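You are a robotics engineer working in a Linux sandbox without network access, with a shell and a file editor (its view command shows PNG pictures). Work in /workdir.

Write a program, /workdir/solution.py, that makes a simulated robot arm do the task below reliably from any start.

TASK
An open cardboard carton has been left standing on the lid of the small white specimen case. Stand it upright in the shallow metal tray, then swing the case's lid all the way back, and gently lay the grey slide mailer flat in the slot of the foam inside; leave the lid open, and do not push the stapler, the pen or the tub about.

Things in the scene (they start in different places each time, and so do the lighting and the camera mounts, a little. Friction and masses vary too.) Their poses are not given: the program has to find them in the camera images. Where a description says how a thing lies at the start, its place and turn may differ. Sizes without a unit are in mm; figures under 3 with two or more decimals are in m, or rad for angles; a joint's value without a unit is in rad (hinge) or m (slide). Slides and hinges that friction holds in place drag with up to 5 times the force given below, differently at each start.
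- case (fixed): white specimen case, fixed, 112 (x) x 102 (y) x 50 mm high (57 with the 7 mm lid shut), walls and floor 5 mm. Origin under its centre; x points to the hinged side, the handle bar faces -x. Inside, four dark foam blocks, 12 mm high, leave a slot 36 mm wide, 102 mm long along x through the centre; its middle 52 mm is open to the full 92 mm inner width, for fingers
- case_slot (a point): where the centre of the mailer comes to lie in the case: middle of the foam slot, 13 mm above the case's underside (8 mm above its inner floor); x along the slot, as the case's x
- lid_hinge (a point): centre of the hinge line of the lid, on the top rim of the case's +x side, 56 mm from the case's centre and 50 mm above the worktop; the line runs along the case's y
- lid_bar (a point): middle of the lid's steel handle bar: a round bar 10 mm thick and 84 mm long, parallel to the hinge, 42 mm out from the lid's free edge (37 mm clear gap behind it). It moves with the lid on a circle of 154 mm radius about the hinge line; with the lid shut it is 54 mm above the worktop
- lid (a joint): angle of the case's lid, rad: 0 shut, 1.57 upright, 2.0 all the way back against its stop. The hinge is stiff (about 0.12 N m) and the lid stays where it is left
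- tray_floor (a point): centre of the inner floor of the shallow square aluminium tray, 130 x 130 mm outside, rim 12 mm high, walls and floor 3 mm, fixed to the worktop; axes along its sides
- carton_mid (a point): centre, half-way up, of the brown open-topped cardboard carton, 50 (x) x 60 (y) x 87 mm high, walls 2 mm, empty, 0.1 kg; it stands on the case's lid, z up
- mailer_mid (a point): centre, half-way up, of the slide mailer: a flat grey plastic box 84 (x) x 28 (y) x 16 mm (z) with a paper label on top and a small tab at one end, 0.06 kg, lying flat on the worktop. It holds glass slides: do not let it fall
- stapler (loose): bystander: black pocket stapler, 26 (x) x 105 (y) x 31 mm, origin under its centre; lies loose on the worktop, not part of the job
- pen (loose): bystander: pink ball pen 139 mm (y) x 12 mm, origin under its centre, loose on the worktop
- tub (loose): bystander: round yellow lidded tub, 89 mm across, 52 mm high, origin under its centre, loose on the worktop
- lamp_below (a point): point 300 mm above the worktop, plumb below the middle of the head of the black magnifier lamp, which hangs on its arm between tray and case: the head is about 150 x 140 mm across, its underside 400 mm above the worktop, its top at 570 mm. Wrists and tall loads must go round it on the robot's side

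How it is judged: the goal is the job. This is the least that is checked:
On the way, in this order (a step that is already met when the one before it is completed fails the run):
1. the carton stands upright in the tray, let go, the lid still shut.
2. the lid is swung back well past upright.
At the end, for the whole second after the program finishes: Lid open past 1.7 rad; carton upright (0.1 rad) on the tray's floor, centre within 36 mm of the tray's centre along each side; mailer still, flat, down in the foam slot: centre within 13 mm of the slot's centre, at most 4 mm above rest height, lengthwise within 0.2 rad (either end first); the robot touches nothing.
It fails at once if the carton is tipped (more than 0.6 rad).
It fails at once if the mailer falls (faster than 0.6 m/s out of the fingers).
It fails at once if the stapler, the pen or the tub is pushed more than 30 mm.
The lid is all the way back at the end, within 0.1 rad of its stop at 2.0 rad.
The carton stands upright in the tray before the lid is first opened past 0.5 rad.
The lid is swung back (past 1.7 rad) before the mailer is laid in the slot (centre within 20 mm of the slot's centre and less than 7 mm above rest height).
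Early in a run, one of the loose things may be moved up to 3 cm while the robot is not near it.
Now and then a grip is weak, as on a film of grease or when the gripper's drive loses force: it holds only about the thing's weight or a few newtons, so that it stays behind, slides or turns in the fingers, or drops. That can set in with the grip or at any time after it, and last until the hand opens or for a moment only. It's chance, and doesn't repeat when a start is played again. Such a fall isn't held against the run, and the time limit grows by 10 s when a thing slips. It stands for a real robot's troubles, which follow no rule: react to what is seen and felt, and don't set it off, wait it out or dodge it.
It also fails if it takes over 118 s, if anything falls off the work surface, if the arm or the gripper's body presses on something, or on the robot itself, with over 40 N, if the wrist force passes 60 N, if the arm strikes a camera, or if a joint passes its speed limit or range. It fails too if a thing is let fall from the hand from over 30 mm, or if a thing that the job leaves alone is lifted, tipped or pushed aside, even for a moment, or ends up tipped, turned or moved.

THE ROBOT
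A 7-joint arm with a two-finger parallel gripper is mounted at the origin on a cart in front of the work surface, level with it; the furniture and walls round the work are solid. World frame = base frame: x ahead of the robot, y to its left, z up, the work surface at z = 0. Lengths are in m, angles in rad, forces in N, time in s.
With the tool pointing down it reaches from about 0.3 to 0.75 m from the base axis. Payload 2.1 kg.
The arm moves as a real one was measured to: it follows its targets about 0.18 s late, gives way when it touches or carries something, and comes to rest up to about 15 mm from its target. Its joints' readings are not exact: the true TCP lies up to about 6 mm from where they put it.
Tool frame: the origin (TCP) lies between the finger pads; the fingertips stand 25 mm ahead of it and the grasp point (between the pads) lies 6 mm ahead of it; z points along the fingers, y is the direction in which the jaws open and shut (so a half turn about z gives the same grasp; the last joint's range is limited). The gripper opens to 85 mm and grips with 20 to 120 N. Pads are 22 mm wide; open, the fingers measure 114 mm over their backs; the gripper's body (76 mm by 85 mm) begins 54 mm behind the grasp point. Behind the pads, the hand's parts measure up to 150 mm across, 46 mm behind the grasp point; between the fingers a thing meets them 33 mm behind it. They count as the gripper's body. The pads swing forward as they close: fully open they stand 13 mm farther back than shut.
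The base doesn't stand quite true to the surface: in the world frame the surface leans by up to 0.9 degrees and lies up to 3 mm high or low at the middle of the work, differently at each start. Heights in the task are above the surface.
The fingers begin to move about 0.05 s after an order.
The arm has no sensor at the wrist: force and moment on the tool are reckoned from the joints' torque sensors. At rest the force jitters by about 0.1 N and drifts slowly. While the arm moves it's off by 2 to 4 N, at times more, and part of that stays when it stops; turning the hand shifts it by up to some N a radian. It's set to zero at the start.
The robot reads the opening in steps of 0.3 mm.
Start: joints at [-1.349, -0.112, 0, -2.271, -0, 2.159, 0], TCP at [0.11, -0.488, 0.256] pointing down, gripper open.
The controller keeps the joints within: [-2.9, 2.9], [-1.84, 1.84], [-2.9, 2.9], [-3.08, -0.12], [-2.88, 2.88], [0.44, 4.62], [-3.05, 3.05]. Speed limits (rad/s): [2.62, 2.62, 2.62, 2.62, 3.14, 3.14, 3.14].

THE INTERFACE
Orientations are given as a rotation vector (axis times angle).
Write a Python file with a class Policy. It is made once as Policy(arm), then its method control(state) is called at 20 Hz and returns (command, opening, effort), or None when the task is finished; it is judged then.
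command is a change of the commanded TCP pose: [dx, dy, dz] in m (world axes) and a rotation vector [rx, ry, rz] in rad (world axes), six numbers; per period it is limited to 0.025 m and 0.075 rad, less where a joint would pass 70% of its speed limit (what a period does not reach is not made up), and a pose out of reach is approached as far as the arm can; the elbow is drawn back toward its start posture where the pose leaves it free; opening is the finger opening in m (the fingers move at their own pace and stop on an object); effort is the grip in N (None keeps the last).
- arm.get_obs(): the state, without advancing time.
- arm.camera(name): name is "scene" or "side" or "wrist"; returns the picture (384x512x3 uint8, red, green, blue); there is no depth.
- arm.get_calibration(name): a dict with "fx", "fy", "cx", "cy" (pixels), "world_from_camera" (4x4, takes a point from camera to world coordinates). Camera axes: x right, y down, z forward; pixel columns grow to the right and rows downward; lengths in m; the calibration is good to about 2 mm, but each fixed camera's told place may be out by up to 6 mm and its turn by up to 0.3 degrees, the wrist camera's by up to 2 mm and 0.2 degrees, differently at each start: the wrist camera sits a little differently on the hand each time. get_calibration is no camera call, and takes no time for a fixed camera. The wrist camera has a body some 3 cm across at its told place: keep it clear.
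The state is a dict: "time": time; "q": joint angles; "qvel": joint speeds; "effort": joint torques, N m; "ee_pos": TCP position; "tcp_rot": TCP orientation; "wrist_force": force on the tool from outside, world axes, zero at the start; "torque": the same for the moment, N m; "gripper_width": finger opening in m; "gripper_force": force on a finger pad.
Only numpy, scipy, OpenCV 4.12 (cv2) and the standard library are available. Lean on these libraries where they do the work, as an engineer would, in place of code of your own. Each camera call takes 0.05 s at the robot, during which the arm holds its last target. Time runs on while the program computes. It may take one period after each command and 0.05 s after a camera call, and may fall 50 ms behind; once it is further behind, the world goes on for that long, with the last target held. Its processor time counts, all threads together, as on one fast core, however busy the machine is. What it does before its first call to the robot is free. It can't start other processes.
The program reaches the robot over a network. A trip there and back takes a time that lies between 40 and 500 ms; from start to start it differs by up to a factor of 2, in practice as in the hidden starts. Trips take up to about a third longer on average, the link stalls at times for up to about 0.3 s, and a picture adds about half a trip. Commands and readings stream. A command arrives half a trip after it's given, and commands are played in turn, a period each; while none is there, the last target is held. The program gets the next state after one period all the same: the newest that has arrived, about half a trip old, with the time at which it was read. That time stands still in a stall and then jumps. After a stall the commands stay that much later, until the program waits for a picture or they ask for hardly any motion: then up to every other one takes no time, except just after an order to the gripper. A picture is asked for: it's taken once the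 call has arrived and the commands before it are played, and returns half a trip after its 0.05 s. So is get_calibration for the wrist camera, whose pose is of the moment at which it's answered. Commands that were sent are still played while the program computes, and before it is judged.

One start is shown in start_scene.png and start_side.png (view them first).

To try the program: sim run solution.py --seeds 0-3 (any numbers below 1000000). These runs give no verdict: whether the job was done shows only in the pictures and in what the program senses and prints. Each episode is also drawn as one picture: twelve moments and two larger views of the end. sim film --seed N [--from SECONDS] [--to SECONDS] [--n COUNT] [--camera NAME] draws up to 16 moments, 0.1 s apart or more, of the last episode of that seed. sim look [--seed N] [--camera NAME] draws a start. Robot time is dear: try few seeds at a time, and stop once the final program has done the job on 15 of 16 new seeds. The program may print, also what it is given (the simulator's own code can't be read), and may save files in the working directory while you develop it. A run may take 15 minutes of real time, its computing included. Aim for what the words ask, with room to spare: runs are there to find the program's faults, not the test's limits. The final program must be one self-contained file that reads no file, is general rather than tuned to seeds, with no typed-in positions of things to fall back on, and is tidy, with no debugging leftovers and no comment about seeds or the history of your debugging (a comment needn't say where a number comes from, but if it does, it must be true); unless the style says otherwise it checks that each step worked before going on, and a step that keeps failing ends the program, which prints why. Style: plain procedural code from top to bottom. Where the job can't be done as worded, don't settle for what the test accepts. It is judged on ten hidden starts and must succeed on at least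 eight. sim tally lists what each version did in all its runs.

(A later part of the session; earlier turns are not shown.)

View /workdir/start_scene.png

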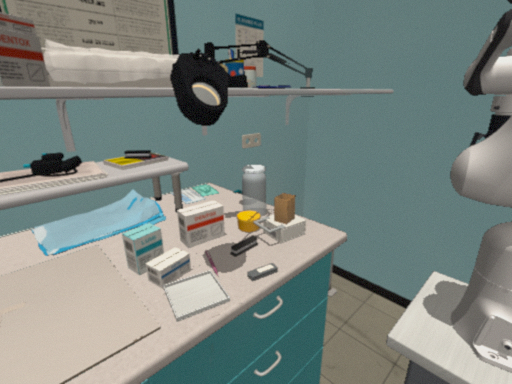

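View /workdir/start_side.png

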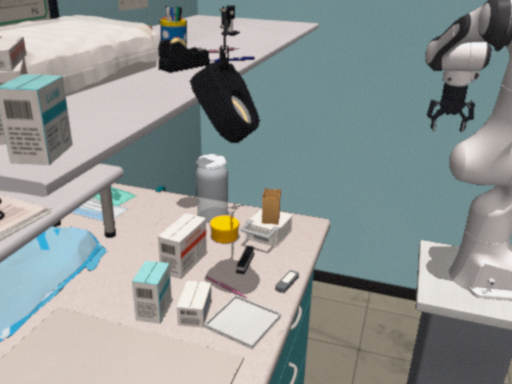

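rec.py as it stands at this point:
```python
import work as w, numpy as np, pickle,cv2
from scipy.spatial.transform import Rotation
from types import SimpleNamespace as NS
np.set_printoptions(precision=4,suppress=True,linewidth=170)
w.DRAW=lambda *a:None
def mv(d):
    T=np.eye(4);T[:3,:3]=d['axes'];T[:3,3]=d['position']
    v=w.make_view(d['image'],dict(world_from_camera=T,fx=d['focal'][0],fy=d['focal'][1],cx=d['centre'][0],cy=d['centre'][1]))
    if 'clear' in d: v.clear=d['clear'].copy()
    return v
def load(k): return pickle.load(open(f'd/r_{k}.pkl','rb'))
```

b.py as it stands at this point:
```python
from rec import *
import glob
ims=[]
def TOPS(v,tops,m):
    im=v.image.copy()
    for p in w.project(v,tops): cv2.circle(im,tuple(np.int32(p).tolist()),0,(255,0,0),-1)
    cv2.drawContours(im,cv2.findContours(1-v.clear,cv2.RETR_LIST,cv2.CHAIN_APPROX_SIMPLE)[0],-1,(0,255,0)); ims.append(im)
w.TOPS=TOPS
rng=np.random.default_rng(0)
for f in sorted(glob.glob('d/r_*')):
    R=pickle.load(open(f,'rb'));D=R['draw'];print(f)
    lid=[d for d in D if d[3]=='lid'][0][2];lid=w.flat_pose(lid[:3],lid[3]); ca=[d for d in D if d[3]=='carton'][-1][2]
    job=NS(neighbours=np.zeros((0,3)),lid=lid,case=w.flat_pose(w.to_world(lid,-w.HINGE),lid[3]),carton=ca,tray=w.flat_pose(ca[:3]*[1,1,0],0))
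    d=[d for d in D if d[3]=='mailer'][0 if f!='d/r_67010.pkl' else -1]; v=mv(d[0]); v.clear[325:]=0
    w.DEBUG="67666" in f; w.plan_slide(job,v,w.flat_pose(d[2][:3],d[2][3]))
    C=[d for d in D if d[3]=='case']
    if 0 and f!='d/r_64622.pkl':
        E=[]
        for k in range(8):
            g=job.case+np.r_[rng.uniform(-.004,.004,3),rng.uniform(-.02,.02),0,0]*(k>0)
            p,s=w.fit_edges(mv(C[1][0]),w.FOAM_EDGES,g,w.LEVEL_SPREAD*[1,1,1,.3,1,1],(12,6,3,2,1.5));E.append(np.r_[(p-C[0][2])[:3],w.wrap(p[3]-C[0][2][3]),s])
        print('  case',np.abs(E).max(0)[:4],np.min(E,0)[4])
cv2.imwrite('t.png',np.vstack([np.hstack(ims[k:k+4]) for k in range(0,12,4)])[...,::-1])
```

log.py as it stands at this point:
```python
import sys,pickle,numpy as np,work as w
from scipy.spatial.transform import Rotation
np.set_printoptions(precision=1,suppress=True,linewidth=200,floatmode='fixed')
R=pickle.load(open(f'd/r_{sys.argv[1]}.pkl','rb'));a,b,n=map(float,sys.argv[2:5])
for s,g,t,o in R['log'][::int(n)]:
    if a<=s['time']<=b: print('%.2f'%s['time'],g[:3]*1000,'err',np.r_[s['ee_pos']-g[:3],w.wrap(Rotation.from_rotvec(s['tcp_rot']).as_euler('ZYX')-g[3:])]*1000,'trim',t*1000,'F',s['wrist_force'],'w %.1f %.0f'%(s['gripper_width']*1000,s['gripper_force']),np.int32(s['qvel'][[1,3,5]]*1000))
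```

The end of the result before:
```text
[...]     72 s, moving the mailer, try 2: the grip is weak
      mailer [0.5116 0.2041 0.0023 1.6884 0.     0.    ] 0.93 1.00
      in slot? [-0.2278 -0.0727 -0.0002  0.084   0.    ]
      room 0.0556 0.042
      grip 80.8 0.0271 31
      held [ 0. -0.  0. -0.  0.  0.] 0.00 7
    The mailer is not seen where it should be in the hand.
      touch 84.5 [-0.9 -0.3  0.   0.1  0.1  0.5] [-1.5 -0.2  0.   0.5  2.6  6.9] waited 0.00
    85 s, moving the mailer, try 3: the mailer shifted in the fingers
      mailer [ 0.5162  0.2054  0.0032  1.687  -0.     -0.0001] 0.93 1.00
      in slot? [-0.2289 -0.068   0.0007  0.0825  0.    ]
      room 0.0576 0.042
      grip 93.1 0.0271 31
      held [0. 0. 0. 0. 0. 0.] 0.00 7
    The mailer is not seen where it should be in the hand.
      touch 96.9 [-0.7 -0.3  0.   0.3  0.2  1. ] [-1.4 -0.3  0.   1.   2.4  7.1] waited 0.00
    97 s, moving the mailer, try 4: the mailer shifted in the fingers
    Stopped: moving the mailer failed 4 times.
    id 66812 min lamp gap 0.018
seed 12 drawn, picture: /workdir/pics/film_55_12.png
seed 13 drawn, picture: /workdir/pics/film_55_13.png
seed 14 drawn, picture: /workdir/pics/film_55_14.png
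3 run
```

```bash
cd /workdir; cat > b.py <<'E'
from rec import *
R=load('67010');D=R['draw'];M=[d for d in D if d[3]=='mailer']
ims=[]
vo=mv(M[0][0]);mo=w.flat_pose(M[0][2][:3],M[0][2][3]);N=w.find_neighbours(vo,mo)
for d in M[:3]:
    v=mv(d[0]);im=cv2.resize(v.image,None,fx=1.3,fy=1.3)
    for p,z in zip(w.project(v,N),N[:,2]):
        if z>.045: cv2.circle(im,tuple(np.int32(p*1.3).tolist()),0,(255,0,0),-1)
    ims.append(im)
top=np.hstack(ims)
ims=[cv2.resize([d for d in load(k)['draw'] if d[3]=='mailer'][i][0]['image'],None,fx=1.3,fy=1.3) for k,i in (('66852',0),('66617',0),('66617',1))]
cv2.imwrite('t.png',np.vstack([top,np.hstack(ims)])[...,::-1])
R=load('66617');r=NS(lamp=w.find_lamp([mv(v) for v in R['fixed'][0]]));print(r.lamp)
for s,g,t,o in R['log'][::3]:
    a=w.lamp_gap(r,np.r_[s['ee_pos'],Rotation.from_rotvec(s['tcp_rot']).as_euler('ZYX')])
    if a<.02: print('%.1f'%s['time'],s['ee_pos'],g[:4],'%.3f %.3f'%(a,w.lamp_gap(r,g)))
E
python3 b.py; python3 log.py 67010 58 62 4
```

View /workdir/t.png

```text
[0.6207 0.2626 0.4947]
58.25 [629.0  34.0  89.6] err [ -3.1  -0.4   0.7  14.1 -13.7  -8.8] trim [0.0 0.0 0.0 0.0 0.0 0.0] F [-0.2  2.5 -1.2] w 36.1 0 [33  0 32]
58.45 [629.0  34.0  82.6] err [ -2.8  -0.4   7.1  14.1 -13.6  -8.0] trim [ 4.7  0.3  0.0 -4.9  0.0  0.0] F [-1.1  2.1  0.3] w 36.1 0 [1 0 6]
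58.61 [629.0  34.0  75.6] err [ -2.8  -0.4  14.2  14.1 -13.6  -7.7] trim [ 4.7  0.3  0.0 -8.1  0.0  0.0] F [-1.3  2.1 -0.4] w 36.1 0 [1 0 2]
58.86 [629.0  34.0  68.6] err [ -2.5  -0.4  19.8  14.2 -13.5  -6.7] trim [  5.4   0.4   0.0 -10.3   2.1   1.1] F [-0.8  1.2 -0.1] w 36.1 0 [37 -1 40]
59.06 [629.0  34.0  61.6] err [ -2.4  -0.5  20.3  14.2 -13.7  -6.9] trim [  6.3   0.5   0.0 -13.2   5.3   2.7] F [-0.6  2.5 -0.2] w 36.1 0 [73  0 69]
59.21 [629.0  34.0  54.6] err [ -2.4  -0.8  21.3  14.0 -13.9  -7.1] trim [  6.7   0.7   0.0 -16.2   7.8   3.9] F [ 0.2  1.6 -0.3] w 36.1 0 [73  0 76]
59.47 [629.0  34.0  49.4] err [ -1.9  -1.5  17.2  11.8 -13.1  -5.0] trim [  7.0   1.2   0.0 -18.5   9.9   4.7] F [-0.5  0.9  1.3] w 36.1 1 [61  0 68]
59.64 [629.0  34.0  49.4] err [ -2.0  -1.7  12.3   9.4 -11.7  -4.9] trim [  7.6   1.7   0.0 -20.0  11.9   5.4] F [-1.6  0.4  1.6] w 36.1 0 [55  0 53]
59.86 [629.0  34.0  49.4] err [ -2.1  -1.7   5.5   6.8 -10.6  -4.5] trim [  8.1   2.0   0.0 -21.3  13.8   6.3] F [-2.0  1.3  2.2] w 36.1 0 [51  0 50]
60.08 [629.0  34.0  49.4] err [-2.0 -1.4  2.9  4.7 -9.0 -4.1] trim [  8.6   2.3   0.0 -22.1  15.4   7.1] F [-1.2  1.2  1.6] w 36.1 0 [0 0 6]
60.17 [629.0  34.0  49.4] err [-1.8 -1.3  3.0  3.9 -8.1 -3.6] trim [  9.0   2.6   0.0 -22.7  16.7   7.6] F [-1.3  1.1  0.9] w 36.1 0 [4 5 4]
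60.40 [629.0  34.0  42.4] err [-1.3 -1.0  9.9  2.5 -6.3 -2.7] trim [  9.2   2.8   0.0 -23.2  17.7   8.0] F [-1.0  1.1  0.9] w 36.1 0 [2 5 3]
60.67 [629.0  34.0  35.4] err [-0.9 -0.7 16.9  1.6 -4.7 -1.9] trim [  9.4   3.0   0.0 -23.4  18.5   8.3] F [-1.7  1.3 -0.3] w 36.1 0 [3 5 3]
60.82 [629.0  34.0  29.6] err [-0.5 -0.5 22.1  1.2 -3.8 -1.0] trim [  9.5   3.0   0.0 -23.6  19.0   8.5] F [-1.5  1.0  0.5] w 36.1 0 [20  1 28]
61.44 [629.0  34.0  39.0] err [ 0.8  0.4  0.0  0.9 -0.6  3.7] trim [  9.5   3.0   0.0 -23.6  19.0   8.5] F [-3.0  2.1  4.3] w 36.1 3 [ 0  3 -1]
61.63 [629.0  34.0  39.0] err [ 0.8  0.4  0.0  0.9 -0.5  3.7] trim [  9.5   3.0   0.0 -23.6  19.0   8.5] F [-3.0  2.0  4.1] w 36.1 3 [ 0 -1  0]
61.84 [629.0  34.0  44.4] err [ 1.5  0.5 -4.9  0.7 -0.2  4.9] trim [  9.5   3.0   0.0 -23.6  19.0   8.5] F [-1.8  2.2  0.3] w 36.1 0 [-1 12 -3]
```

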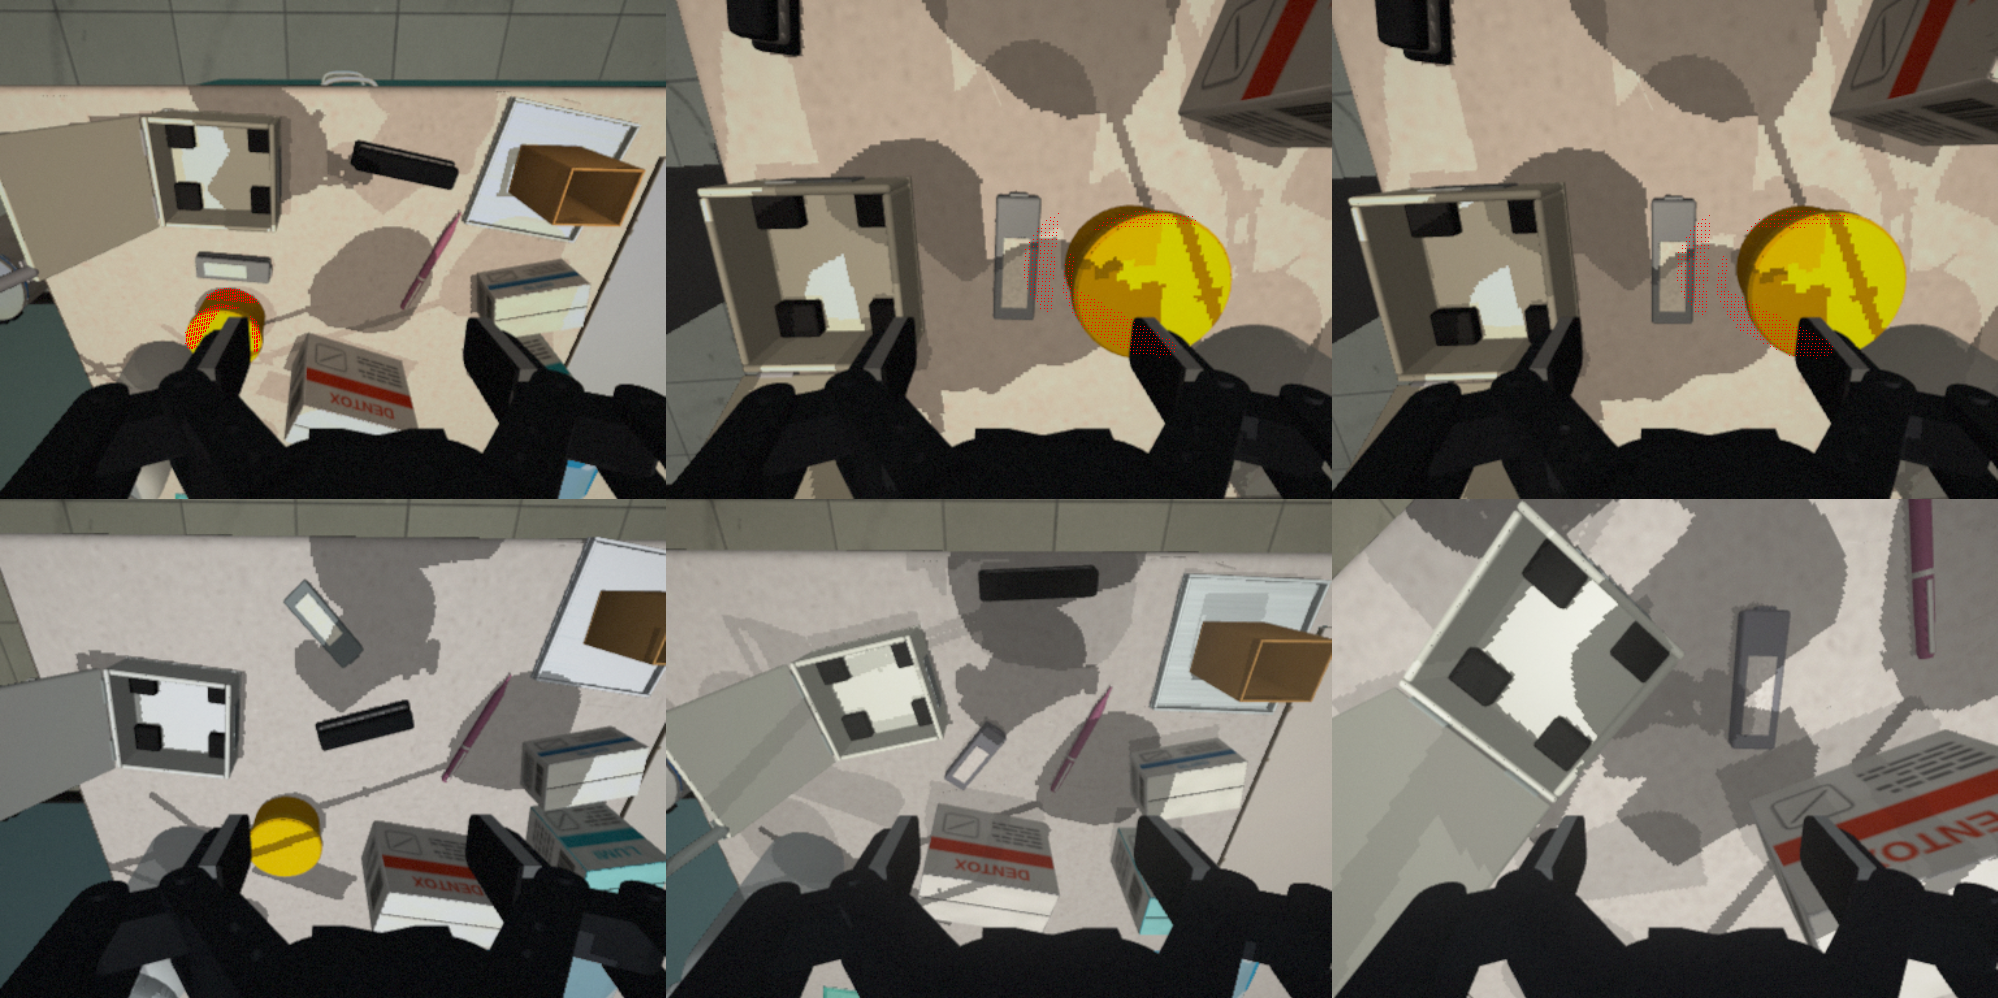

